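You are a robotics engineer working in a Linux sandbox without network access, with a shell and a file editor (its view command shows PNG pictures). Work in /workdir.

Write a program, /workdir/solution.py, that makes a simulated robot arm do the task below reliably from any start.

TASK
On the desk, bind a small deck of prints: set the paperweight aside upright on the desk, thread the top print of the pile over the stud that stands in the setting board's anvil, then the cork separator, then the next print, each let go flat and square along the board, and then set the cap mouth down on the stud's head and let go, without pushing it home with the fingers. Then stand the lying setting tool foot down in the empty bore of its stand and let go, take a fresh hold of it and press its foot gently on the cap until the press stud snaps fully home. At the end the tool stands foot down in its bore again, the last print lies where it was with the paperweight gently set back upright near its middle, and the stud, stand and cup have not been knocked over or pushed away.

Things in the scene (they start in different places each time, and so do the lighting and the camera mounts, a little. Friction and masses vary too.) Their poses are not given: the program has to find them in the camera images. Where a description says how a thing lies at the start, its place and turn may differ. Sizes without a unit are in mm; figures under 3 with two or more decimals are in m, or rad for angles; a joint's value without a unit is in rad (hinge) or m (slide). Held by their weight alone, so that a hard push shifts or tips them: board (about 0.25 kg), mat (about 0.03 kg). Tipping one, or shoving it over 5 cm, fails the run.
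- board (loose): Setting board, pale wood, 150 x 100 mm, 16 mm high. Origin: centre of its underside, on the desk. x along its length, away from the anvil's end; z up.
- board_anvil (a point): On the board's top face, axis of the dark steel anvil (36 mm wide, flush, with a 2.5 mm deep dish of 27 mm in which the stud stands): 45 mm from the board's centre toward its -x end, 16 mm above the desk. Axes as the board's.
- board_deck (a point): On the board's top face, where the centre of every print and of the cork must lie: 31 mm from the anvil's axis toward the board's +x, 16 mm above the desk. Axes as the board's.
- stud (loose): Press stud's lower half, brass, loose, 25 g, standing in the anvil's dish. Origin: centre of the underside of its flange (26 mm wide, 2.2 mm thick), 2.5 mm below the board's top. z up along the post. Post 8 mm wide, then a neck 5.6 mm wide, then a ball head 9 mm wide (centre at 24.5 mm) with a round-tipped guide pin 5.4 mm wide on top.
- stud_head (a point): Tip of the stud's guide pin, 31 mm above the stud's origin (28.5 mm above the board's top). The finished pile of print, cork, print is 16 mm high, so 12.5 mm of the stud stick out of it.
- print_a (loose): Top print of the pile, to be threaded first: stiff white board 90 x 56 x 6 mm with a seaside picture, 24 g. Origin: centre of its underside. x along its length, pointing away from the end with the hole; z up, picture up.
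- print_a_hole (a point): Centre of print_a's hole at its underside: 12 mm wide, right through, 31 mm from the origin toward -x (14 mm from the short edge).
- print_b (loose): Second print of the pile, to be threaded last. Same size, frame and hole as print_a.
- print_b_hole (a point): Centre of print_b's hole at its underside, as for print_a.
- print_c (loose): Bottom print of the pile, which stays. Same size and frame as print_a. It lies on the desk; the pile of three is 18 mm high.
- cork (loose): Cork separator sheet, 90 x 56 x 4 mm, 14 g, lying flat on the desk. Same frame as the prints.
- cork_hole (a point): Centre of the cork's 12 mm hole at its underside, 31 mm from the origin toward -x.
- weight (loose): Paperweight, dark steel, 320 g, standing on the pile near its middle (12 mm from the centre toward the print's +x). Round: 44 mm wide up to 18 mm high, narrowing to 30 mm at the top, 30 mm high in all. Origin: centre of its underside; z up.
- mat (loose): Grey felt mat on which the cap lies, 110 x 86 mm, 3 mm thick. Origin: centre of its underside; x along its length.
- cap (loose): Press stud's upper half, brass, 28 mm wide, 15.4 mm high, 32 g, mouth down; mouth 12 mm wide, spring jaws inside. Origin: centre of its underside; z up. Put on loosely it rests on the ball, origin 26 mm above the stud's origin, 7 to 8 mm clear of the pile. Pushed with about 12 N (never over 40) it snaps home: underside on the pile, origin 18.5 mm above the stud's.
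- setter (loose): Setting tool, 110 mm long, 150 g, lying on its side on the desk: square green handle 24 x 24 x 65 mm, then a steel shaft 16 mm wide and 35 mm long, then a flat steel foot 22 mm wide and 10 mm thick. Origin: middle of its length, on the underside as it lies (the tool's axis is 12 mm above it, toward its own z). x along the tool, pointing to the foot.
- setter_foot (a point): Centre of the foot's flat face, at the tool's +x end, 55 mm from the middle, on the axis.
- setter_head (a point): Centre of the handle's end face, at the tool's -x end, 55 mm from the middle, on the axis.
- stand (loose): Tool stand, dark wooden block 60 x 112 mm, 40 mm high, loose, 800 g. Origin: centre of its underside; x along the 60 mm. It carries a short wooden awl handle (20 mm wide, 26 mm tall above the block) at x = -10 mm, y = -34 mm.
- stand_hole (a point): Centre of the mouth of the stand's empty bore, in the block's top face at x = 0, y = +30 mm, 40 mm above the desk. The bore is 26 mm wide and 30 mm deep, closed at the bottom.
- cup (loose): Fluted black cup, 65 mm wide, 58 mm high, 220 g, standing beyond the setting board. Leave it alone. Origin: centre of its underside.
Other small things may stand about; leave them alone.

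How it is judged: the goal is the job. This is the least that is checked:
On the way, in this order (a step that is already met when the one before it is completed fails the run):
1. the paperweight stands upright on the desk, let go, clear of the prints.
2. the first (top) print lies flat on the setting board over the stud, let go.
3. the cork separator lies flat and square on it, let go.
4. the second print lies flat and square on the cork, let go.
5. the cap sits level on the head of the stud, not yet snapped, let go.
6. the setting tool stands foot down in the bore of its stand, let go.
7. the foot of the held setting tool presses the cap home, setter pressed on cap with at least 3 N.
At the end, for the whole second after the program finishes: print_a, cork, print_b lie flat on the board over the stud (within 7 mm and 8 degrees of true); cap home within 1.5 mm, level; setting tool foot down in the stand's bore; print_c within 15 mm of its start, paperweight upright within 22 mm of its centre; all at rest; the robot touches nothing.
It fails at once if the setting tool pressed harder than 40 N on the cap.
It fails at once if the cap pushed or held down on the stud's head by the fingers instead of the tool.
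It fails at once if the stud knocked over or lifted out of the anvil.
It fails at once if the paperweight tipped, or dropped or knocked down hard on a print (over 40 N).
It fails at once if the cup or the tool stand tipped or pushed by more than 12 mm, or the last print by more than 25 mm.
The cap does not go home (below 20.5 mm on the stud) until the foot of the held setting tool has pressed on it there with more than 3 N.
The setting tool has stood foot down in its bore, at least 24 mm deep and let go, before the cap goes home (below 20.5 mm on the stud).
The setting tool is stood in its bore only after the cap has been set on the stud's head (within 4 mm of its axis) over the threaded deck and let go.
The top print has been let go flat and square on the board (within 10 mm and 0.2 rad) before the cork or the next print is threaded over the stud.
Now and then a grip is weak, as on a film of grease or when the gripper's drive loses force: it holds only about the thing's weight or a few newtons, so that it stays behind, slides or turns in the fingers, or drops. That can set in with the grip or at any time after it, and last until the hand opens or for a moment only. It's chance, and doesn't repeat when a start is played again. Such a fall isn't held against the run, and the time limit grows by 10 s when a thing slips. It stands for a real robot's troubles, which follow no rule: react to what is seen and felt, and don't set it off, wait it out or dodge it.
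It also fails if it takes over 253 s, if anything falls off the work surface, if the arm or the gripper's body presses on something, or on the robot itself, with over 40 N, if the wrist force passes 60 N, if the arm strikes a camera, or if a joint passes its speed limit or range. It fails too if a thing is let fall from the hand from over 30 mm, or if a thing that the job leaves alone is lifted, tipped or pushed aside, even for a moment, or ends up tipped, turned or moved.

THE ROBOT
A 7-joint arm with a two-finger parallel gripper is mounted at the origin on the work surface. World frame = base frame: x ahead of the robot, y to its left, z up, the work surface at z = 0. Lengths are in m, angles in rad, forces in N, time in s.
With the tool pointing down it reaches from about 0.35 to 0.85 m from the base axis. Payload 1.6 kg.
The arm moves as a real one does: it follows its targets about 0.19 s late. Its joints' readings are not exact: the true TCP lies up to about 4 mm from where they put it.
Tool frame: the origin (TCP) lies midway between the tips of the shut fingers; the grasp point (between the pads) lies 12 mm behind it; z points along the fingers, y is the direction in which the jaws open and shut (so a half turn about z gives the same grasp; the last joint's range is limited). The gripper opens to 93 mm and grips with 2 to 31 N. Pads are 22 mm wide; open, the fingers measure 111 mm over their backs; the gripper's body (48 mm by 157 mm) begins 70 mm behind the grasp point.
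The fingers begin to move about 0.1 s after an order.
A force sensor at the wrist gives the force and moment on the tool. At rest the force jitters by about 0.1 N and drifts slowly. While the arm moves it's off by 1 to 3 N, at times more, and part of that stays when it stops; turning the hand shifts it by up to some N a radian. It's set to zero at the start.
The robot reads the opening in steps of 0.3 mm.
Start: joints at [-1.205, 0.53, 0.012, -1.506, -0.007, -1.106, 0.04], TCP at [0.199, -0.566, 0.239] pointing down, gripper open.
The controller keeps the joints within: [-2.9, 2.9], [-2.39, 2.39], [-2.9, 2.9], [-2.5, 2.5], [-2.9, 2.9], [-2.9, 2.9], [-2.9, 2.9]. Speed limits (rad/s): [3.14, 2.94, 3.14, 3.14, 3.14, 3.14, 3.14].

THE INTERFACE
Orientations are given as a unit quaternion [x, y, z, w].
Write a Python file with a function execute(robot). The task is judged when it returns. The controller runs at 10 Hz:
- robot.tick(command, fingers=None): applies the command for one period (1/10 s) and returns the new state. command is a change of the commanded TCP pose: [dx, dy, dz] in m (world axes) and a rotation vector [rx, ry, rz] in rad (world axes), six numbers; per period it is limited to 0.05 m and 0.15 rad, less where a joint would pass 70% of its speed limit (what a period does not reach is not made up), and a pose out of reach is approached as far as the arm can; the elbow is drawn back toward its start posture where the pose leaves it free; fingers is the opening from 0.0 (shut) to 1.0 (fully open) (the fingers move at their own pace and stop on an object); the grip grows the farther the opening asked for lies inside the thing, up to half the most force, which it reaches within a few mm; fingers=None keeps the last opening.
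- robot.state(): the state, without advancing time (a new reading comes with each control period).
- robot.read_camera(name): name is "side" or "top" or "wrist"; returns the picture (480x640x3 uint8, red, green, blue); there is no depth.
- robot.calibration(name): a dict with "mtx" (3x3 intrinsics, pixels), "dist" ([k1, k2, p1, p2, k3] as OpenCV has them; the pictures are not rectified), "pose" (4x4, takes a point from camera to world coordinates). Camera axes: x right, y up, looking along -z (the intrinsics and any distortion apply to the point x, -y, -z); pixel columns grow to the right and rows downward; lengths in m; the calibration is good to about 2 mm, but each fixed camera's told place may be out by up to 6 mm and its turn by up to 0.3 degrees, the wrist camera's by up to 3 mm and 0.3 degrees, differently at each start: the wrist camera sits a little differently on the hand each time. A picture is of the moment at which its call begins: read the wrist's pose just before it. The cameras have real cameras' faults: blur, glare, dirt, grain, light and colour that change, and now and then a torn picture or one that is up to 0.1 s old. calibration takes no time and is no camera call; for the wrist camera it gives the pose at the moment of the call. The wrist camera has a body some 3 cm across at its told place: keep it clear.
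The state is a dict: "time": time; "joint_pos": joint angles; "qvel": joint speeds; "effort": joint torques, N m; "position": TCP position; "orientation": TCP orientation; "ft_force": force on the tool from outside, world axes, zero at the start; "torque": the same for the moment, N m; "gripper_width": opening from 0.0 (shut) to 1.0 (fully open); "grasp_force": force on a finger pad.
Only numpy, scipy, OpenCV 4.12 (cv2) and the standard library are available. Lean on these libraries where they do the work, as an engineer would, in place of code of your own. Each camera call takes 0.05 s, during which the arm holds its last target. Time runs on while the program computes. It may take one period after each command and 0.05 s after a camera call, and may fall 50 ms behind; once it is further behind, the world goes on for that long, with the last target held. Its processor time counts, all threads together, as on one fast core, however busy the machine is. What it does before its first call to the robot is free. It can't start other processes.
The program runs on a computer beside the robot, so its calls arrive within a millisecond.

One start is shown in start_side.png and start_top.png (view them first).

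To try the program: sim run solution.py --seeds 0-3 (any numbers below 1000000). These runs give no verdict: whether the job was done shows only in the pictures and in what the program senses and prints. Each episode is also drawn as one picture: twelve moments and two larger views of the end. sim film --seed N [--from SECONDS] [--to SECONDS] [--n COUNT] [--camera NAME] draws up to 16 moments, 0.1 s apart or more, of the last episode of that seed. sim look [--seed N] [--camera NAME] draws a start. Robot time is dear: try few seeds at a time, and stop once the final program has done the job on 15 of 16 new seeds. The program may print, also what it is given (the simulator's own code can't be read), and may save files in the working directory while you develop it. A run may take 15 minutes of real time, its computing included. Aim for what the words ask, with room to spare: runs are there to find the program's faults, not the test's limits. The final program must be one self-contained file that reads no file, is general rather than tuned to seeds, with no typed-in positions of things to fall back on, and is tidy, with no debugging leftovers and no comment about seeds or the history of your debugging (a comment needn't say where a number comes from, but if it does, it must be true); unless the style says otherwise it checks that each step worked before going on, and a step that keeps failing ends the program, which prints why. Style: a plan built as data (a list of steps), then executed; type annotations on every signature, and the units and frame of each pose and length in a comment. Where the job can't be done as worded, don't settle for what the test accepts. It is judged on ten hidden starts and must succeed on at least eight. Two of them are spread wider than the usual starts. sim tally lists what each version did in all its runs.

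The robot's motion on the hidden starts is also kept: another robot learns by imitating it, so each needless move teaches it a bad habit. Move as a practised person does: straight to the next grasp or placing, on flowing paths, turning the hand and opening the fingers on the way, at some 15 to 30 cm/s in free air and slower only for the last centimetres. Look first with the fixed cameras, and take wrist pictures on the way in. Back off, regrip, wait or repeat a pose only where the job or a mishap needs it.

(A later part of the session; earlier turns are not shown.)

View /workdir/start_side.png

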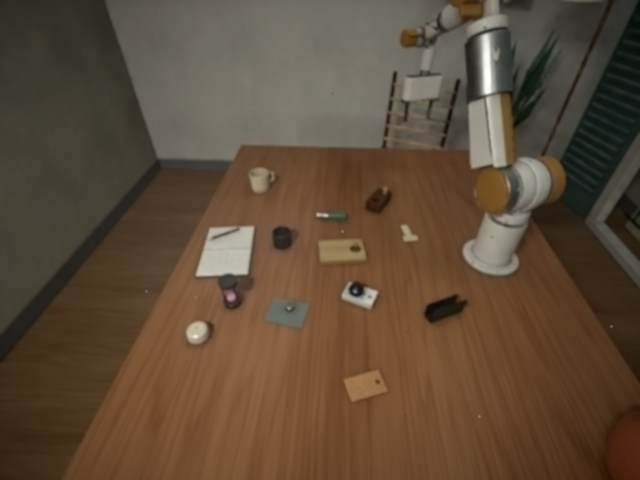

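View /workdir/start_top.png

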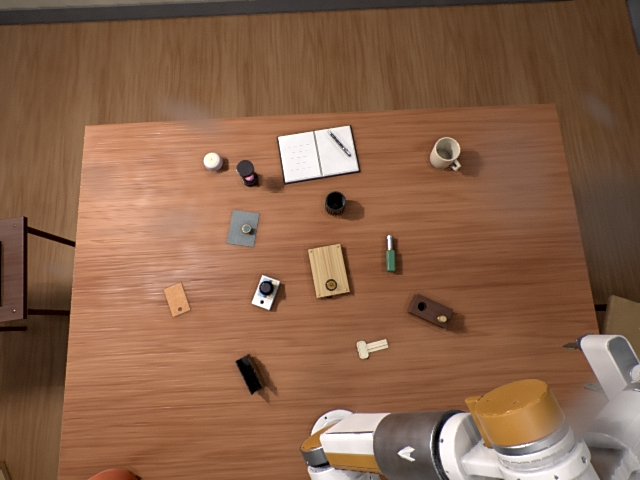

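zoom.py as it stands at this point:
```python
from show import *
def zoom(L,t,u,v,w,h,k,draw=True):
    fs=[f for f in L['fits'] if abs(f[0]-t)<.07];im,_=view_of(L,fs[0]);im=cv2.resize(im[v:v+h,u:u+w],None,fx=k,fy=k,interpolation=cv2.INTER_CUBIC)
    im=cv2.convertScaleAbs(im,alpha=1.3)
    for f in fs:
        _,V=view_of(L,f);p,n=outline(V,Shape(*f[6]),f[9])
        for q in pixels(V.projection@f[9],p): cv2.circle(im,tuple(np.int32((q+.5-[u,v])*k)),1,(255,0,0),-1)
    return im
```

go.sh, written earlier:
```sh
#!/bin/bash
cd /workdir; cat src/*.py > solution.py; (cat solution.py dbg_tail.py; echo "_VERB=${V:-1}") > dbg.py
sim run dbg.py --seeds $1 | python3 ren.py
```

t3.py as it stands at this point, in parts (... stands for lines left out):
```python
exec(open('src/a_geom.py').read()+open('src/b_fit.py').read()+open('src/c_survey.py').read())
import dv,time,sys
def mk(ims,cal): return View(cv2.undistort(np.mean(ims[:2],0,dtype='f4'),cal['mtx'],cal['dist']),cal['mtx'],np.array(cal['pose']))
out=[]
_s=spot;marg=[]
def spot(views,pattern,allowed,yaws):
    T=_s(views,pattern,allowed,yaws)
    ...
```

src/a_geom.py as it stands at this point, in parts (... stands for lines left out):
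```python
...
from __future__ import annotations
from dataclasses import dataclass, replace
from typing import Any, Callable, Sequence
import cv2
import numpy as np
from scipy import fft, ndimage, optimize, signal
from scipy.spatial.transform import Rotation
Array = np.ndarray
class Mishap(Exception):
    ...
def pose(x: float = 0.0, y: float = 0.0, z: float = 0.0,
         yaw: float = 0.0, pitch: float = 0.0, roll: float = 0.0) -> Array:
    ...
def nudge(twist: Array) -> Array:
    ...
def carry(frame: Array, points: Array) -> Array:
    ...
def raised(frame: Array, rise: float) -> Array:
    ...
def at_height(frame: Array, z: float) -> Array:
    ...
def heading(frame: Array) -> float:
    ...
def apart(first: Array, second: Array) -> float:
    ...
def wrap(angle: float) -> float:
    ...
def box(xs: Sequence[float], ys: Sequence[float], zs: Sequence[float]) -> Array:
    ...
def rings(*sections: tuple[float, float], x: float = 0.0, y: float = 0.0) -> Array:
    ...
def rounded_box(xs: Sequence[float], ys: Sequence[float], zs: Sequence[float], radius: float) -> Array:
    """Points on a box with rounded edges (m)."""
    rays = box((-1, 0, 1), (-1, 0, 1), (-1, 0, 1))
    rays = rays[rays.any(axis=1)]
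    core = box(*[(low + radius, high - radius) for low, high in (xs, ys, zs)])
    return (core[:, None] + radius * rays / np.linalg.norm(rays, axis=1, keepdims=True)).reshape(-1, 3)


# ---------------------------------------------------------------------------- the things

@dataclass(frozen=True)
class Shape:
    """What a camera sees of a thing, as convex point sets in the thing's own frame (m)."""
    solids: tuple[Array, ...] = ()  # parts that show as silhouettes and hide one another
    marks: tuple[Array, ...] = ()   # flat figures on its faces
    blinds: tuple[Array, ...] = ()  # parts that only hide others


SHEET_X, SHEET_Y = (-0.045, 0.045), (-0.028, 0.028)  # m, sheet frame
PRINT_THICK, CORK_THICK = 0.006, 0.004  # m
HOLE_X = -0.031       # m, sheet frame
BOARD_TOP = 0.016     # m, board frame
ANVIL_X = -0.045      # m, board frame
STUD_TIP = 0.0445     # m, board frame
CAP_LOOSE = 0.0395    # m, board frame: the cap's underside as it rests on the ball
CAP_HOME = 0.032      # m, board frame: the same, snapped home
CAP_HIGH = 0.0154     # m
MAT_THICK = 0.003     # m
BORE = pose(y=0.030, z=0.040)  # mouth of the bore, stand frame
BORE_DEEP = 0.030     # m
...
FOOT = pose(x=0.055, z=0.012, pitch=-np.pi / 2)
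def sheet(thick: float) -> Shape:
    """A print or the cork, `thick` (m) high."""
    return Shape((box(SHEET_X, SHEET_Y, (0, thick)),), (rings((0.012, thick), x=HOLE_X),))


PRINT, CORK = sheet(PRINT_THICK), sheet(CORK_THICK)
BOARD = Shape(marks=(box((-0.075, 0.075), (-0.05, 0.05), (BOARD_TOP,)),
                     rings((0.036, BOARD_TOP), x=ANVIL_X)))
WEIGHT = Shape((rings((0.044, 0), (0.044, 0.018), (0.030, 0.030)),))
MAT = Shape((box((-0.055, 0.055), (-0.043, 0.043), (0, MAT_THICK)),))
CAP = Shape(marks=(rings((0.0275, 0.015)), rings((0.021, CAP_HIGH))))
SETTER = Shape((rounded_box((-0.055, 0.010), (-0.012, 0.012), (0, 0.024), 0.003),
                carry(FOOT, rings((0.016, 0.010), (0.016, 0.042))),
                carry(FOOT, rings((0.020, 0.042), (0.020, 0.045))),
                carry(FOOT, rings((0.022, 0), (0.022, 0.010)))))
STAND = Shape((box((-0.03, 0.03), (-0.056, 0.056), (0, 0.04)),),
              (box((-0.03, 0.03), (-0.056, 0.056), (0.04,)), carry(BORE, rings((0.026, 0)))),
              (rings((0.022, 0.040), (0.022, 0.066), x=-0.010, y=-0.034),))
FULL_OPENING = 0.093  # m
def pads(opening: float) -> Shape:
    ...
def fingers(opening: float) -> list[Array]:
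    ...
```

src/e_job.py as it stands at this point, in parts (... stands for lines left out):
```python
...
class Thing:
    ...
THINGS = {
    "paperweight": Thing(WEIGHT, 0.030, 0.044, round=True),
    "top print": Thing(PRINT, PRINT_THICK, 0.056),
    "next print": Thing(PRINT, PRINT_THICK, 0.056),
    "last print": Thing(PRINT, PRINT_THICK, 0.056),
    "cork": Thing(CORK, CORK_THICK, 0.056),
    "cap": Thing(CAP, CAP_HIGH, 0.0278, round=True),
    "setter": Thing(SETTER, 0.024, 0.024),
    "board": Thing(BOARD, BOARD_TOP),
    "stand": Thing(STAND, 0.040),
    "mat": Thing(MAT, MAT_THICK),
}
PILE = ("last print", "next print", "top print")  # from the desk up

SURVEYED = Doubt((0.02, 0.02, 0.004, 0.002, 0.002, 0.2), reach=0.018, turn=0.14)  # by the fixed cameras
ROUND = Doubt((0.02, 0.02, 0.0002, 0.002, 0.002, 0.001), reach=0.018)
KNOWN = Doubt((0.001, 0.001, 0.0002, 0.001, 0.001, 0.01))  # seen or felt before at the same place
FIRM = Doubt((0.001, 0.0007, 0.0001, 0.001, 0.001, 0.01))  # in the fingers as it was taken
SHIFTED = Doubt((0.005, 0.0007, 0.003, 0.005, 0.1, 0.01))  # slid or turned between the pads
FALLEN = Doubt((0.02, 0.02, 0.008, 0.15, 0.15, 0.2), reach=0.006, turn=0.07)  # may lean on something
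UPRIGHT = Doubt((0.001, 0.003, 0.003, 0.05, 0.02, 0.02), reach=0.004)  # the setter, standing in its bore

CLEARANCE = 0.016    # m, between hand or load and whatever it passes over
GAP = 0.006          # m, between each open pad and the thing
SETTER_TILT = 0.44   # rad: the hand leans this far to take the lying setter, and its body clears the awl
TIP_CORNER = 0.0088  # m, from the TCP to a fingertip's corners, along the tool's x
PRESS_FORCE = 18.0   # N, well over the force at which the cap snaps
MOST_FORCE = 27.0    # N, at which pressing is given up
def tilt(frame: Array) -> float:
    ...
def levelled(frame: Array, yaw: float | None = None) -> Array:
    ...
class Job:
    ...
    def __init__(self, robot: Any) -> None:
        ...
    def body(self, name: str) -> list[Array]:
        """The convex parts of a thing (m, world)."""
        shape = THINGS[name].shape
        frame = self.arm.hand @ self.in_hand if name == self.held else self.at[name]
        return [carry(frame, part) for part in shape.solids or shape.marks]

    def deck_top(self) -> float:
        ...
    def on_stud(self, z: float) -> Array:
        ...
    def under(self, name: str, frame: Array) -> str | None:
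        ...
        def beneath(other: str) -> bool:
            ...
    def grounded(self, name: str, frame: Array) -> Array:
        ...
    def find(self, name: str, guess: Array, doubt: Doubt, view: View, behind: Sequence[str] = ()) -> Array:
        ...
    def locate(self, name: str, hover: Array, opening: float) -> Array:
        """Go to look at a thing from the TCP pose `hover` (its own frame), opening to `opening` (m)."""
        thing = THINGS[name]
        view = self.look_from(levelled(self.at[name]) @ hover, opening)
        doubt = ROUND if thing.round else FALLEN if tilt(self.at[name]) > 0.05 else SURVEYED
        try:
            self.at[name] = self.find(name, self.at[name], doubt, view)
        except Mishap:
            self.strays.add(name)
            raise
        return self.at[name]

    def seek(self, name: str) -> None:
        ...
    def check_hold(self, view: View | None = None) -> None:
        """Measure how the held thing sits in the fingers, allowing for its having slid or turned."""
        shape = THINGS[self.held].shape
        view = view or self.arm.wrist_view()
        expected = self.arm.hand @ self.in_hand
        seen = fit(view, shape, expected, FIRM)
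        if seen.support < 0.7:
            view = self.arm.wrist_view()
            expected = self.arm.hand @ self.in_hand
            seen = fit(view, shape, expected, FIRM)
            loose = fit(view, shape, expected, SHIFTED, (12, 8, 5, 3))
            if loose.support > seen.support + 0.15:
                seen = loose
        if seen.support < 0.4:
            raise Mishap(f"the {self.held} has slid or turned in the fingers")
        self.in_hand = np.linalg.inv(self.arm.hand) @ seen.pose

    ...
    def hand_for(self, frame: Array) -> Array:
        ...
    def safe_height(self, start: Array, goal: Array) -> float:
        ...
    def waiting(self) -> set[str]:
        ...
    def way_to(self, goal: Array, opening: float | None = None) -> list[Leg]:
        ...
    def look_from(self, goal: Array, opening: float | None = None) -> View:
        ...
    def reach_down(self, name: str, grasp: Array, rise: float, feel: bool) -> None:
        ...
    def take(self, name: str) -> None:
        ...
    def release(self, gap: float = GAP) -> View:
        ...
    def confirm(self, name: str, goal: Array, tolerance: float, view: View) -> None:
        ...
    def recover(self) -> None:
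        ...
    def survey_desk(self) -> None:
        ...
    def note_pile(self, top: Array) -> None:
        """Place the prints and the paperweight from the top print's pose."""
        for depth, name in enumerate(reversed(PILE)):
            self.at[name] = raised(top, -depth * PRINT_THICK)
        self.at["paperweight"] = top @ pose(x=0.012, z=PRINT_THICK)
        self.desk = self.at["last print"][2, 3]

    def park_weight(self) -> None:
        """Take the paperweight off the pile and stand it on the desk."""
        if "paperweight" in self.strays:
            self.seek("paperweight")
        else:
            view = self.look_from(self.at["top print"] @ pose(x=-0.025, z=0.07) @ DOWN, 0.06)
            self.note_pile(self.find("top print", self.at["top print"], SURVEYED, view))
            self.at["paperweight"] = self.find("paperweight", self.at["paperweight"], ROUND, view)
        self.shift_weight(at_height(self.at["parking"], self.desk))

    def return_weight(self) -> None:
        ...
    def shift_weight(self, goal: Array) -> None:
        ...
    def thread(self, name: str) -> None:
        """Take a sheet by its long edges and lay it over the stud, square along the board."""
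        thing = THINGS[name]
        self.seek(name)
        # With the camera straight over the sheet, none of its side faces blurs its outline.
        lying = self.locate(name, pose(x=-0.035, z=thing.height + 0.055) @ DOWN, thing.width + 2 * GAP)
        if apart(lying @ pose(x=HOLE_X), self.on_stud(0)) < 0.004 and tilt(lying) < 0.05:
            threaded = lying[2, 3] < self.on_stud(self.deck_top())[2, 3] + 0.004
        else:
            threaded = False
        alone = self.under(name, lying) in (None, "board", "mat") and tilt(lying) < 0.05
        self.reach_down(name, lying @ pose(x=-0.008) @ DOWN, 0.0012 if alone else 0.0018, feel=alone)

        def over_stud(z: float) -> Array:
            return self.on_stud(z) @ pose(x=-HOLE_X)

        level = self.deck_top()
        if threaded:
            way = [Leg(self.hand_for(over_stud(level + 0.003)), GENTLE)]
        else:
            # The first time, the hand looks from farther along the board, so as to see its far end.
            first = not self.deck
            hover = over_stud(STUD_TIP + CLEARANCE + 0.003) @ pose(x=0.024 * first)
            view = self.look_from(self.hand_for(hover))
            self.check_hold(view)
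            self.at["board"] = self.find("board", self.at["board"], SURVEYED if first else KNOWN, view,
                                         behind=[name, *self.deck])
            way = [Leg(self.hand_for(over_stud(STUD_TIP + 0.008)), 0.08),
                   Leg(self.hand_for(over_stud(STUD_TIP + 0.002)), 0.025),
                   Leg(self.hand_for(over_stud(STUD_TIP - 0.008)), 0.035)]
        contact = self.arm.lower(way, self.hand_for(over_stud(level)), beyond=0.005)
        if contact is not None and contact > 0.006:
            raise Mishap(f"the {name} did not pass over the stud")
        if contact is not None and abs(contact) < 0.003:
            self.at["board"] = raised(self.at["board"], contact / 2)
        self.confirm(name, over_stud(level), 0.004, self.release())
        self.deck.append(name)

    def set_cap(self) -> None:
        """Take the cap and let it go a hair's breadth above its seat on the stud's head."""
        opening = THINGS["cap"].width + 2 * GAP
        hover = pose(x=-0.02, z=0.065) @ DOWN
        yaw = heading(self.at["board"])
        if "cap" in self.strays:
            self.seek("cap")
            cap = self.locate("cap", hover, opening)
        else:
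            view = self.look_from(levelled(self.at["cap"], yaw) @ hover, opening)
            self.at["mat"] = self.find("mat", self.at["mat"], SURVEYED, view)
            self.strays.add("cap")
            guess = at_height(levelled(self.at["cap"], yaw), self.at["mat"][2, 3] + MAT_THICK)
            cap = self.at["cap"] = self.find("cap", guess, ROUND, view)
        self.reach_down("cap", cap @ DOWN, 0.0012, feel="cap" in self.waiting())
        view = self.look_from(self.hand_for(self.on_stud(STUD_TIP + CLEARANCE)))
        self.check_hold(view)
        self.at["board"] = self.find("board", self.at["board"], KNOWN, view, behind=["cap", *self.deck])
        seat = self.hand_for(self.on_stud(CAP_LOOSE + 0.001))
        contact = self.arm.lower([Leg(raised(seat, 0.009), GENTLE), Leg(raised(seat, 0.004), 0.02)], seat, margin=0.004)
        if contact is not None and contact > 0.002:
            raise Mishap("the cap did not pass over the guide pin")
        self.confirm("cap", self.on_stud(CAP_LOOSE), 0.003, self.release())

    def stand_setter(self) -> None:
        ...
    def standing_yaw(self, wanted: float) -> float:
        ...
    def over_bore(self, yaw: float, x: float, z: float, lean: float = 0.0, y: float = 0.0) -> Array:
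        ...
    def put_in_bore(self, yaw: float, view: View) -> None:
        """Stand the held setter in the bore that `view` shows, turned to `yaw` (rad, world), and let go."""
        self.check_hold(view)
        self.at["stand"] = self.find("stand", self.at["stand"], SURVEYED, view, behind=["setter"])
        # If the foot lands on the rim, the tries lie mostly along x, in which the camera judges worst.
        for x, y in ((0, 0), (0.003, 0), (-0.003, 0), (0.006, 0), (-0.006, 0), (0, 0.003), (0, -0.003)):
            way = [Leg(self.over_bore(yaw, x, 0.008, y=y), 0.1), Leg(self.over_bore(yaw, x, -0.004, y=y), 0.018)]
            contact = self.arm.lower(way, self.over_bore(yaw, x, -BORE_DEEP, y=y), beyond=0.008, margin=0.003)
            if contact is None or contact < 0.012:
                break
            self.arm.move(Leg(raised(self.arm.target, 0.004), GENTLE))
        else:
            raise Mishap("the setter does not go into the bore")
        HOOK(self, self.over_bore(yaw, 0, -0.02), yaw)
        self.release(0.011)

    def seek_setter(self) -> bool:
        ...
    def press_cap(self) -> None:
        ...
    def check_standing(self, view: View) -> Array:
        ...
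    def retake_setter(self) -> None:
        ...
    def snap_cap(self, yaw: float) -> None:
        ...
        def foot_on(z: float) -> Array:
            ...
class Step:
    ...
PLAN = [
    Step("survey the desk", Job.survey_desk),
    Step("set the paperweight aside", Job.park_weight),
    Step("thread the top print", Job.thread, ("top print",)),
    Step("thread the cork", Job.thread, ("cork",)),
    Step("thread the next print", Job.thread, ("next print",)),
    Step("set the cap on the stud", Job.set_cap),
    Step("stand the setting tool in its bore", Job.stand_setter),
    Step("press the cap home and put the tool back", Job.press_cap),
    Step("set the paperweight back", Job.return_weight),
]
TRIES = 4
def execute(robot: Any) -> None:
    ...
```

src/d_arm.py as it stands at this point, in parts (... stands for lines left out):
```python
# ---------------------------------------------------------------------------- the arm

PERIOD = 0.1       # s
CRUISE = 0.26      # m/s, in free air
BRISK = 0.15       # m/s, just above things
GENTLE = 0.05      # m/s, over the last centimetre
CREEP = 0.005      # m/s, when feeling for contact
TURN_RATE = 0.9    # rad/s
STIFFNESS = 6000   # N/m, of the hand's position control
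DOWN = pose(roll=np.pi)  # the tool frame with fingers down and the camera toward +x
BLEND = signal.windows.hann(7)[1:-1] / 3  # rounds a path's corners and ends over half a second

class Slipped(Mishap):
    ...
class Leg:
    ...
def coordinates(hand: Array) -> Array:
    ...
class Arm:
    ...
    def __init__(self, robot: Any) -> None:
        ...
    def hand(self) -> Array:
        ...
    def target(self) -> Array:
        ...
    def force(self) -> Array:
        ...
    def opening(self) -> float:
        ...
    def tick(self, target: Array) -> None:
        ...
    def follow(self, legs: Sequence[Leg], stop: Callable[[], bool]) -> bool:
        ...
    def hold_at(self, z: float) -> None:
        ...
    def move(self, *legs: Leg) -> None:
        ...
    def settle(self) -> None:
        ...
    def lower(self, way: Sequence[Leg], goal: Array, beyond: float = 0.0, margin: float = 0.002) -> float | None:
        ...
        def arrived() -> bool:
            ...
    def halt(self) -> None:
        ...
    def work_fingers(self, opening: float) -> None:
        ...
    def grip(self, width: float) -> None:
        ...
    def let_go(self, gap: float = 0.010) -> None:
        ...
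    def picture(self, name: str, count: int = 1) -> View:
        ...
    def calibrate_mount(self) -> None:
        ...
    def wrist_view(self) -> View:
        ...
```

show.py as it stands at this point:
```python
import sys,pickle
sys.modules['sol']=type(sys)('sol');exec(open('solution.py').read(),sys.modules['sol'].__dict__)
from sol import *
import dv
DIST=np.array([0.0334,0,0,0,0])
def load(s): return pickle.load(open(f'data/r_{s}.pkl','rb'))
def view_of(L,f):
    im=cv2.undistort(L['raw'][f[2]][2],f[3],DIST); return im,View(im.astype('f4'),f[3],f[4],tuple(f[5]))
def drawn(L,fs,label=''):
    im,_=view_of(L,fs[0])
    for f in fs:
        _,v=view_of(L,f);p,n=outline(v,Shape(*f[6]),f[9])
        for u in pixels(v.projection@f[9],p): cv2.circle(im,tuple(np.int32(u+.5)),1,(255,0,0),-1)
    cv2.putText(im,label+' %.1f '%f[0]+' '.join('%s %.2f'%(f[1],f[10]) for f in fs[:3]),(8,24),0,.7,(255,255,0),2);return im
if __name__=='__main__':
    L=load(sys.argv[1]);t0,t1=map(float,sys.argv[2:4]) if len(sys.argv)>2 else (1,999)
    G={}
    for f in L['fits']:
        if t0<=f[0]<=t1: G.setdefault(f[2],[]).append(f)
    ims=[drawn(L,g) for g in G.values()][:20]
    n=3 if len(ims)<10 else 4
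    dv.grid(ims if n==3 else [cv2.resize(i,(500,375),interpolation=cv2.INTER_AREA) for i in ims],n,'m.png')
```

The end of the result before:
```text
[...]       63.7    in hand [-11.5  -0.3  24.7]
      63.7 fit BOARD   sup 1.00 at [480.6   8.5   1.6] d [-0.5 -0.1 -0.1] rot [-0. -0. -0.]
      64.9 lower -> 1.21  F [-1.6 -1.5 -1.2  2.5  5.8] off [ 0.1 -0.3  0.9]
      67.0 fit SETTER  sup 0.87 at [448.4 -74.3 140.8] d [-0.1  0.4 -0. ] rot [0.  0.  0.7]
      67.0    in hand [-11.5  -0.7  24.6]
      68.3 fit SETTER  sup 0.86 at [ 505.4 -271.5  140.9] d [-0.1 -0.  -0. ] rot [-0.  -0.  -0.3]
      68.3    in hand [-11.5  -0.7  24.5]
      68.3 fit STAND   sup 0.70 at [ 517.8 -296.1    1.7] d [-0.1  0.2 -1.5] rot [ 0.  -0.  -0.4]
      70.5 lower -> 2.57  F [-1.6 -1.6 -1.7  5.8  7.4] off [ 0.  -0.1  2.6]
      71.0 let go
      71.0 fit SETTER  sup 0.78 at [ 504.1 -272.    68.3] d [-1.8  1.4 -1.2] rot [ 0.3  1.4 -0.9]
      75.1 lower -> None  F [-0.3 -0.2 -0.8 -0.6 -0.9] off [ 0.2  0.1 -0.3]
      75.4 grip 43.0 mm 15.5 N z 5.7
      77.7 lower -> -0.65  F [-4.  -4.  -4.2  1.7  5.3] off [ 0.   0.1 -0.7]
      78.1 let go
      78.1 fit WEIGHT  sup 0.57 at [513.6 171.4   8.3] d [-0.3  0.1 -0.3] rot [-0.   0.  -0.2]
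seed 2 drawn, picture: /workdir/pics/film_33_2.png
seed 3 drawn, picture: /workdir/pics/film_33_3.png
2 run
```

```bash
cd /workdir; python3 show.py 2 10 26; cp m.png m2.png; python3 -c "
from zoom import *
L=load(3)
ims=[]
for t in (13.3,23.7):
    f=[f for f in L['fits'] if abs(f[0]-t)<.07][0];L2=dict(L,fits=[f]);ims.append(zoom(L2,t,215,150,300,330,3))
cv2.imwrite('m.png',np.hstack(ims)[...,::-1])
"
```

View /workdir/m2.png

View /workdir/m.png

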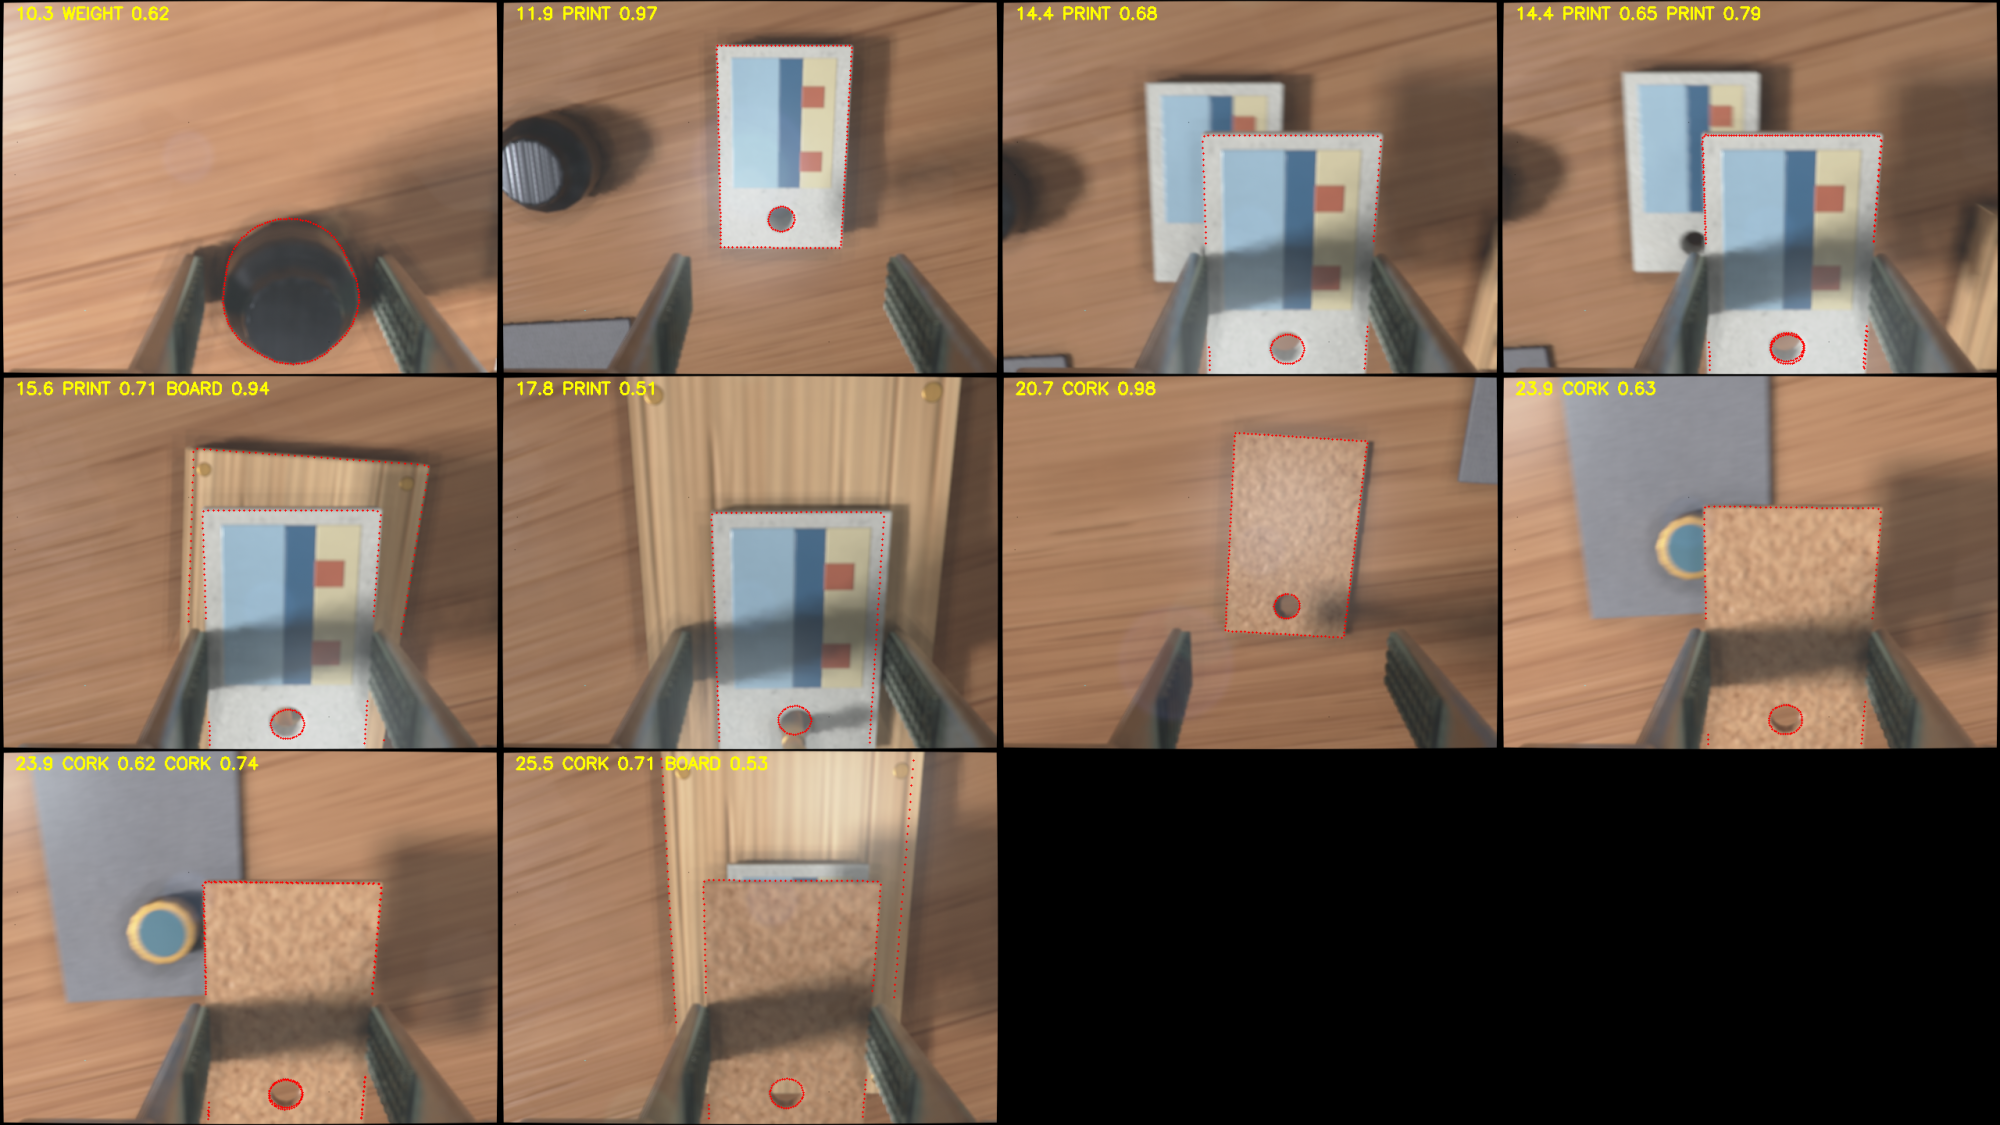

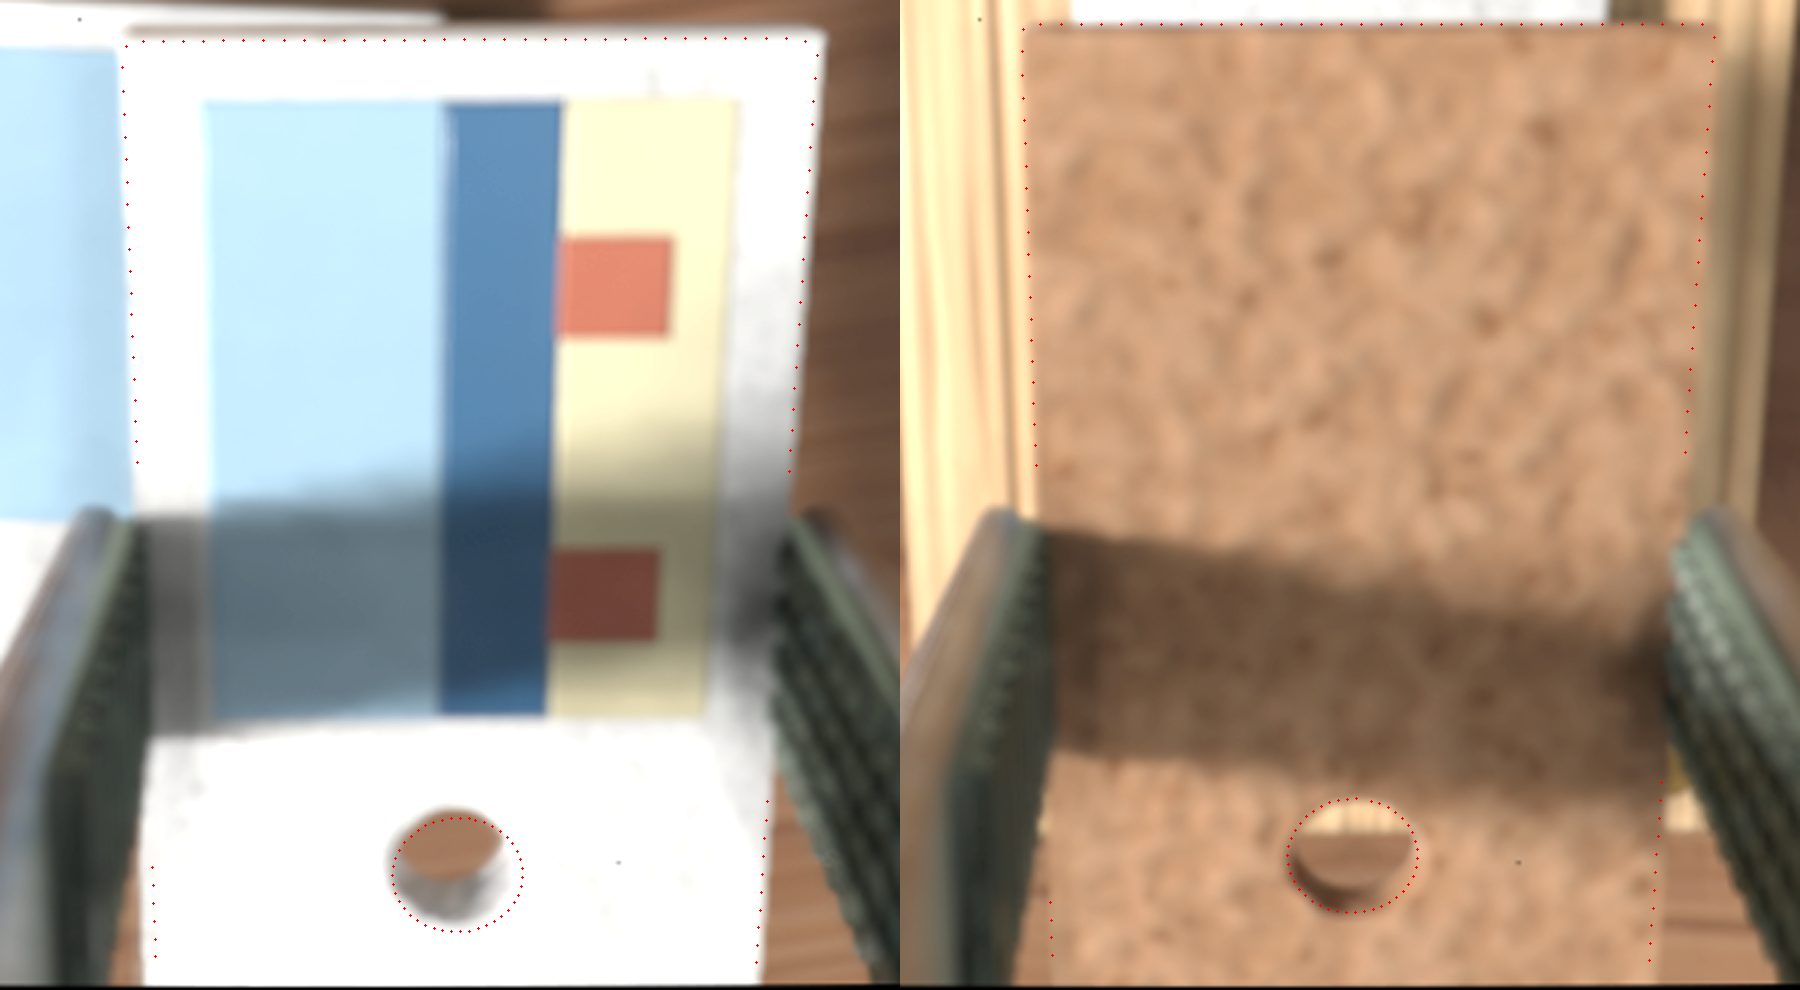

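```bash
cd /workdir; python3 - <<'E'
s=open('src/a_geom.py').read()
s=s.replace("    return Shape((box(SHEET_X, SHEET_Y, (0, thick)),), (rings((0.012, thick), x=HOLE_X),))","    return Shape(marks=(box(SHEET_X, SHEET_Y, (thick,)), rings((0.012, thick), x=HOLE_X)))")
s=s.replace("MAT = Shape((box((-0.055, 0.055), (-0.043, 0.043), (0, MAT_THICK)),))","MAT = Shape(marks=(box((-0.055, 0.055), (-0.043, 0.043), (MAT_THICK,)),))")
s=s.replace('''# parts that only hide others
''','''# parts that only hide others

    @property
    def body(self) -> tuple[Array, ...]:
        """The room that the thing takes up; with no solids, that under its first mark."""
        return self.solids or (np.vstack([self.marks[0], self.marks[0] * [1, 1, 0]]),)
''')
open('src/a_geom.py','w').write(s)
s=open('src/e_job.py').read()
s=s.replace('''        shape = THINGS[name].shape
        frame = self.arm.hand @ self.in_hand if name == self.held else self.at[name]
        return [carry(frame, part) for part in shape.solids or shape.marks]''','''        frame = self.arm.hand @ self.in_hand if name == self.held else self.at[name]
        return [carry(frame, part) for part in THINGS[name].shape.body]''')
s=s.replace("ROUND = Doubt(","ON_DESK = replace(SURVEYED, spread=(0.02, 0.02, 0.0003, 0.002, 0.002, 0.2))  # and at the desk's known height\nROUND = Doubt(",1)
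s=s.replace("FIRM = Doubt((0.001, 0.0007, 0.0001, 0.001, 0.001, 0.01))","FIRM = Doubt((2e-5, 0.0007, 2e-5, 0.0005, 0.0005, 0.01))")
s=s.replace("if seen.support < 0.7:","if seen.support < 0.5:")
s=s.replace('''        doubt = ROUND if thing.round else FALLEN if tilt(self.at[name]) > 0.05 else SURVEYED
''','''        if thing.round or tilt(self.at[name]) > 0.05:
            doubt = ROUND if thing.round else FALLEN
        else:
            doubt = SURVEYED if name in PILE else ON_DESK
''')
s=s.replace('''        self.desk = self.at["last print"][2, 3]
''','''        rise, self.desk = self.at["last print"][2, 3] - self.desk, self.at["last print"][2, 3]
        for name in ("board", "cork", "mat", "cap", "setter", "stand", "parking"):
            self.at[name] = raised(self.at[name], rise)
''').replace('at_height(self.at["parking"], self.desk)','self.at["parking"]')
s=s.replace("SURVEYED if first else KNOWN","ON_DESK if first else KNOWN").replace('self.at["mat"], SURVEYED','self.at["mat"], ON_DESK').replace('self.at["stand"], SURVEYED','self.at["stand"], ON_DESK')
s=s.replace("self.hand_for(over_stud(level)), beyond=0.005)","self.hand_for(over_stud(level)), beyond=0.005, margin=0.003)")
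s=s.replace("        HOOK(self, self.over_bore(yaw, 0, -0.02), yaw)\n","")
open('src/e_job.py','w').write(s)
s=open('src/d_arm.py').read()
s=s.replace("GENTLE = 0.05 ","GENTLE = 0.04 ")
open('src/d_arm.py','w').write(s)
s=open('dbg_tail.py').read()
s=s[:s.index('def HOOK')]
open('dbg_tail.py','w').write(s)
E
cat > summ.py <<'E'
import sys,pickle,re
for s in sys.argv[1:]:
    L=pickle.load(open(f'data/r_{s}.pkl','rb'))
    print('---',s)
    print(' sup:',' '.join('%s%d'%(f[1][:3].lower(),f[10]*100) for f in L['fits']))
    print(' low:',' '.join('%s/%s'%(e.split()[2],round(max(map(float,re.search(r'F \[(.*?)\]',e).group(1).split())))) for t,e in L['ev'] if e.startswith('lower ->')))
    ev=L['ev'];o=[]
    for (t,e),(t2,e2) in zip(ev,ev[1:]):
        if e=='let go' and e2.startswith('fit'): o.append(e2.split()[1][:3].lower()+re.sub(r'\s+',' ',re.search(r' d (\[.*?\])',e2).group(1)))
    print(' rel:',*o)
E
V=0 ./go.sh 4-9; python3 summ.py 4 5 6 7 8 9
```

```text
seed 4: ran (80.84 s, 1.99 s of it while the program computed)
  peaks (forces smoothed over 0.04 s; joint_speed as a share of its limit): {'wrist_N': 21.71, 'joint_speed': 0.52}
  printed:
    Done in 79.5 s.
seed 5: ran (80.1 s, 1.45 s of it while the program computed)
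  peaks (forces smoothed over 0.04 s; joint_speed as a share of its limit): {'wrist_N': 19.01, 'joint_speed': 0.37}
  printed:
    Done in 78.8 s.
seed 6: ran (75.77 s, 1.77 s of it while the program computed)
  peaks (forces smoothed over 0.04 s; joint_speed as a share of its limit): {'wrist_N': 19.53, 'joint_speed': 0.37}
  printed:
    Done in 74.5 s.
seed 7: ran (77.68 s, 1.28 s of it while the program computed)
  peaks (forces smoothed over 0.04 s; joint_speed as a share of its limit): {'wrist_N': 20.95, 'joint_speed': 0.39}
  printed:
    Done in 76.4 s.
seed 8: ran (76.16 s, 1.06 s of it while the program computed)
  peaks (forces smoothed over 0.04 s; joint_speed as a share of its limit): {'wrist_N': 21.41, 'joint_speed': 0.38}
  printed:
    Done in 74.9 s.
seed 9: ran (102.97 s, 3.02 s of it while the program computed)
  peaks (forces smoothed over 0.04 s; joint_speed as a share of its limit): {'wrist_N': 18.66, 'joint_speed': 0.33}
  printed:
    20.5 s, thread the top print: the top print does not lie true
    30.3 s, thread the top print: the top print does not lie true
    Done in 101.7 s.
seed 4 drawn, picture: /workdir/pics/film_39_4.png
seed 5 drawn, picture: /workdir/pics/film_39_5.png
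seed 6 drawn, picture: /workdir/pics/film_39_6.png
seed 7 drawn, picture: /workdir/pics/film_39_7.png
seed 8 drawn, picture: /workdir/pics/film_39_8.png
seed 9 drawn, picture: /workdir/pics/film_39_9.png
6 run
--- 4
 sup: oth83 pri94 wei89 wei79 pri95 pri67 pri67 boa97 pri92 cor89 cor40 cor47 cor73 cor75 boa100 cor80 pri94 pri77 pri65 boa100 pri91 mat100 cap92 cap78 cap85 boa100 cap76 set78 set78 set88 sta79 set71 set66 set64 boa100 set80 set79 sta87 set63 wei76
 low: None/0 -0.16/3 None/0 -0.69/12 -0.78/10 1.13/11 None/0 -1.04/13 -0.48/7 None/0 -1.98/9 -0.41/1 -0.73/5 -0.99/8 None/0 -0.53/4
 rel: wei[ 0.1 -0. -0.5] pri[-0.2 -0.1 -0.5] cor[-0.8 0.2 0.3] pri[-0.1 -0.1 -0.3] cap[ 0. -0.3 -0.1] set[1. 0.4 0.5] set[ 0.3 -0.2 -0.8] wei[ 0. -0.1 -0.5]
--- 5
 sup: oth68 pri98 wei91 wei58 pri100 pri75 pri86 boa100 pri93 cor100 cor73 cor83 boa100 cor82 pri100 pri80 pri87 boa98 pri92 mat100 cap76 cap41 cap40 cap65 cap81 boa98 cap55 set82 set87 set73 sta81 set69 set83 set72 boa100 set71 set71 sta90 set73 wei60
 low: None/0 -0.24/0 None/0 -0.65/7 0.15/5 -0.41/10 None/0 -0.1/7 -0.68/8 None/0 -1.02/6 -0.18/2 None/1 -1.35/6 None/0 -0.11/2
 rel: wei[-1.2 0. -0.2] pri[-0.2 -0. -0.1] cor[-0.2 -0.1 0.1] pri[-0.2 -0. 0.2] cap[-0.1 -0.4 -0.1] set[1.6 0.5 0.1] set[ 0.5 0.4 -0.9] wei[-0.4 0.5 0.3]
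--- 6
 sup: oth72 pri100 wei87 wei75 pri100 pri61 pri64 boa100 pri88 cor91 cor65 cor63 boa100 cor81 pri100 pri56 pri54 boa100 pri91 mat85 cap87 cap62 cap72 boa100 cap78 set85 set87 set80 sta83 set72 set68 set75 boa100 set88 set87 sta84 set68 wei79
 low: None/0 0.12/3 None/0 -0.58/8 1.18/7 -0.01/10 None/0 -0.75/7 -0.03/9 None/0 0.29/8 0.67/2 0.26/3 0.28/8 None/0 -0.48/4
 rel: wei[ 0.2 0.4 -0.2] pri[-0.9 -0.2 -0.4] cor[ 0. -0.2 -0.3] pri[-0.2 -0.1 -0. ] cap[-0.2 -0.1 0.1] set[-0.6 0.7 0.1] set[-1.1 0.9 -0.3] wei[ 0. 0.2 -0.2]
--- 7
 sup: oth76 pri95 wei83 wei68 pri96 pri72 pri87 boa100 pri91 cor100 cor65 cor60 boa100 cor78 pri96 pri73 pri83 boa100 pri91 mat100 cap97 cap89 cap81 boa100 cap74 set81 set79 set81 sta91 set75 set65 set61 boa100 set82 set75 sta84 set73 wei68
 low: None/0 0.13/7 None/0 -0.2/7 0.2/6 -1.14/9 None/0 0.33/8 0.08/5 None/0 -1.05/7 -0.2/3 -0.73/4 -0.92/9 None/0 -0.73/8
 rel: wei[ 0.7 0.5 -0.3] pri[-0.4 -0.3 -0.6] cor[ 0.2 0. -0. ] pri[-0.1 -0.1 -0.1] cap[-0.2 -0.3 -0. ] set[0.8 0.2 0.6] set[ 0.2 0.1 -0.3] wei[ 0.3 -0. -0.4]
--- 8
 sup: oth69 pri97 wei82 wei58 pri97 pri56 pri72 boa100 pri94 cor98 cor70 cor54 boa100 cor71 pri98 pri57 pri81 boa100 pri88 mat100 cap94 cap65 cap80 boa98 cap88 set79 set87 set76 sta82 set73 set92 set94 boa100 set68 set70 sta90 set68 wei53
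 low: None/0 0.25/6 None/0 -0.62/7 1.09/8 -0.65/9 None/0 -0.79/8 0.94/6 None/0 0.1/8 0.38/4 0.29/4 0.35/10 None/0 -0.52/6
 rel: wei[-0. 0.6 -0.1] pri[-0.3 -0. -0.4] cor[-0.1 -0.1 -0.3] pri[ 0.1 -0.1 0.1] cap[-0.5 -0.3 0. ] set[-0.7 0.9 0.7] set[-1. 0.1 -0.9] wei[ 0.4 -0.1 -0.1]
--- 9
 sup: oth87 pri98 wei85 wei65 pri98 pri77 pri76 boa100 pri92 pri97 pri97 pri97 pri95 pri77 pri65 boa100 pri88 pri97 pri97 pri97 pri95 pri75 pri63 boa100 pri91 cor99 cor68 cor67 boa100 cor93 pri100 pri79 pri76 boa100 pri91 mat100 cap84 cap34 cap34 cap75 cap82 boa97 cap63 set72 set84 set64 sta85 set61 set72 set81 boa99 set82 set76 sta88 set61 wei81
 low: None/0 0.18/3 None/0 -1.82/7 1.21/8 -0.45/4 1.17/8 -0.39/5 0.43/11 -0.43/7 None/-1 -0.96/6 -0.51/8 0.41/2 -0.93/8 -1.6/3 0.3/2 -0.56/4 None/0 -0.82/4
 rel: wei[-0.5 0.5 -0.6] pri[-0.8 -4.7 -0.1] pri[-0.5 -5. -0.2] pri[-0.1 -0.1 -0.2] cor[-0.3 0.1 -0.1] pri[-0.2 0. 0.1] cap[-1. -0.2 -0.1] set[0.5 0.9 0.9] set[-0.2 0.4 0.1] wei[-0.2 0.4 -0.5]
```

```bash
cd /workdir; cat > pick.py <<'E'
from show import *
ims=[]
for a in sys.argv[1:]:
    s,i=map(int,a.split(':'));L=load(s);ims.append(drawn(L,[L['fits'][i]],a))
dv.grid(ims,3,'m.png')
E
python3 pick.py 9:8 9:7 4:10 4:12 9:38 9:40 8:41 6:17 5:22;  python3 -c "
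import pickle
for s,a,b in ((9,15,23),(4,20,30),(5,36,44)):
  for t,e in pickle.load(open(f'data/r_{s}.pkl','rb'))['ev']:
    if a<t<b: print(s,'%.1f'%t,e)"
```

View /workdir/m.png

```text
9 15.5 fit PRINT   sup 0.78 at [534.6 239.8  77.6] d [0.  0.1 0. ] rot [ 0.  0. -0.]
9 15.5    in hand [ 8.1 -0.2  1.3]
9 17.1 fit PRINT   sup 0.76 at [653.4 -45.7  67.3] d [0. 0. 0.] rot [-0.   0.   0.1]
9 17.1    in hand [ 8.1 -0.2  1.3]
9 17.1 fit BOARD   sup 1.00 at [639.8 -55.4   3.3] d [-5.5 -4.2  0.1] rot [-0.  -0.  -2.7]
9 20.1 lower -> -1.82  F [-0.5  0.2  0.5  5.7  6.8] off [ 0.3 -0.3 -1.8]
9 20.5 let go
9 20.5 fit PRINT   sup 0.92 at [626.4 -63.1  18.3] d [-0.8 -4.7 -0.1] rot [-0.  -0.   0.6]
9 22.6 fit PRINT   sup 0.98 at [626.6 -63.3  17.6] d [ 0.2 -0.2 14.4] rot [-0.  -0.1 -0. ]
9 22.6 fit PRINT   sup 0.98 at [626.6 -63.3  17.7] d [ 0.2 -0.2  0.5] rot [-0.  -0.2 -0. ]
9 22.6 fit PRINT   sup 0.98 at [626.6 -63.3  17.8] d [  0.2  -0.2 -13.5] rot [-0.  -0.2 -0. ]
4 21.1 fit CORK    sup 0.90 at [469.9 236.9   3.1] d [ 2.  -2.4 -0.5] rot [-0. -0. -3.]
4 22.9 lower -> -0.78  F [-0.1 -0.1  0.1  9.6  8.9] off [-0.  -0.  -0.8]
4 23.3 grip 54.6 mm 15.5 N z 2.9
4 24.3 fit CORK    sup 0.41 at [483.4 180.4  63.7] d [-0.  -0.3  0. ] rot [-0.   0.  -0.2]
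4 24.3 fit CORK    sup 0.48 at [485.7 168.   63.9] d [-0.  -0.3  0. ] rot [-0.   0.  -0.1]
4 24.3 fit CORK    sup 0.74 at [485.8 168.7  66. ] d [0.2 0.3 2. ] rot [-0.1 -0.3 -0.1]
4 24.3    in hand [ 8.4 -0.4 -1.4]
4 25.5 fit CORK    sup 0.75 at [518.    8.5  68.1] d [ 0.   0.3 -0. ] rot [-0.   0.  -0.3]
4 25.5    in hand [ 8.5 -0.7 -1.4]
4 25.5 fit BOARD   sup 1.00 at [531.    2.4   2.8] d [-0. -0. -0.] rot [ 0.  0. -0.]
4 27.5 lower -> 1.13  F [ 0.4  0.3  0.4  7.6 11.4] off [ 0.1 -0.1  1. ]
4 27.9 let go
4 27.9 fit CORK    sup 0.81 at [517.1   7.5  25.7] d [-0.8  0.2  0.3] rot [-0.  -0.   0.3]
4 29.9 fit PRINT   sup 0.95 at [623.8 166.2   9. ] d [-0.   0.  -0.5] rot [-0.  -0.1 -0. ]
5 37.9 lower -> -0.1  F [-0.  -0.1 -0.3  6.2  7.3] off [-0.  -0.1 -0.1]
5 38.3 let go
5 38.3 fit PRINT   sup 0.92 at [559.8  -2.9  28.6] d [-0.2 -0.   0.2] rot [-0.  -0.  -0.1]
5 40.2 fit MAT     sup 1.00 at [462.3 197.4   2.8] d [ 1.3 -1.6 -0.5] rot [ 0.  -0.  -2.1]
5 40.2 fit CAP     sup 0.76 at [438.2 204.4   5.7] d [ 1.3 -0.4 -0.1] rot [ 0. -0. -0.]
5 42.1 lower -> -0.68  F [-0.   0.1  0.1  4.9  7.5] off [ 0.   0.  -0.8]
5 42.5 grip 27.3 mm 15.5 N z 5.8
5 43.5 fit CAP     sup 0.41 at [464.5 148.4  63.8] d [-0.1  0.3  0. ] rot [ 0. -0.  0.]
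5 43.5 fit CAP     sup 0.40 at [469.6 137.2  64.3] d [-0.1  0.3  0. ] rot [-0. -0. -0.]
5 43.5 fit CAP     sup 0.66 at [469.5 137.2  65. ] d [-0.2  0.2  0.7] rot [-0.1  0.1 -0. ]
5 43.5    in hand [-0.  -0.3  0.1]
Traceback (most recent call last):
  File "/workdir/pick.py", line 4, in <module>
    s,i=map(int,a.split(':'));L=load(s);ims.append(drawn(L,[L['fits'][i]],a))
                                                            ~~~~~~~~~^^^
IndexError: list index out of range
```

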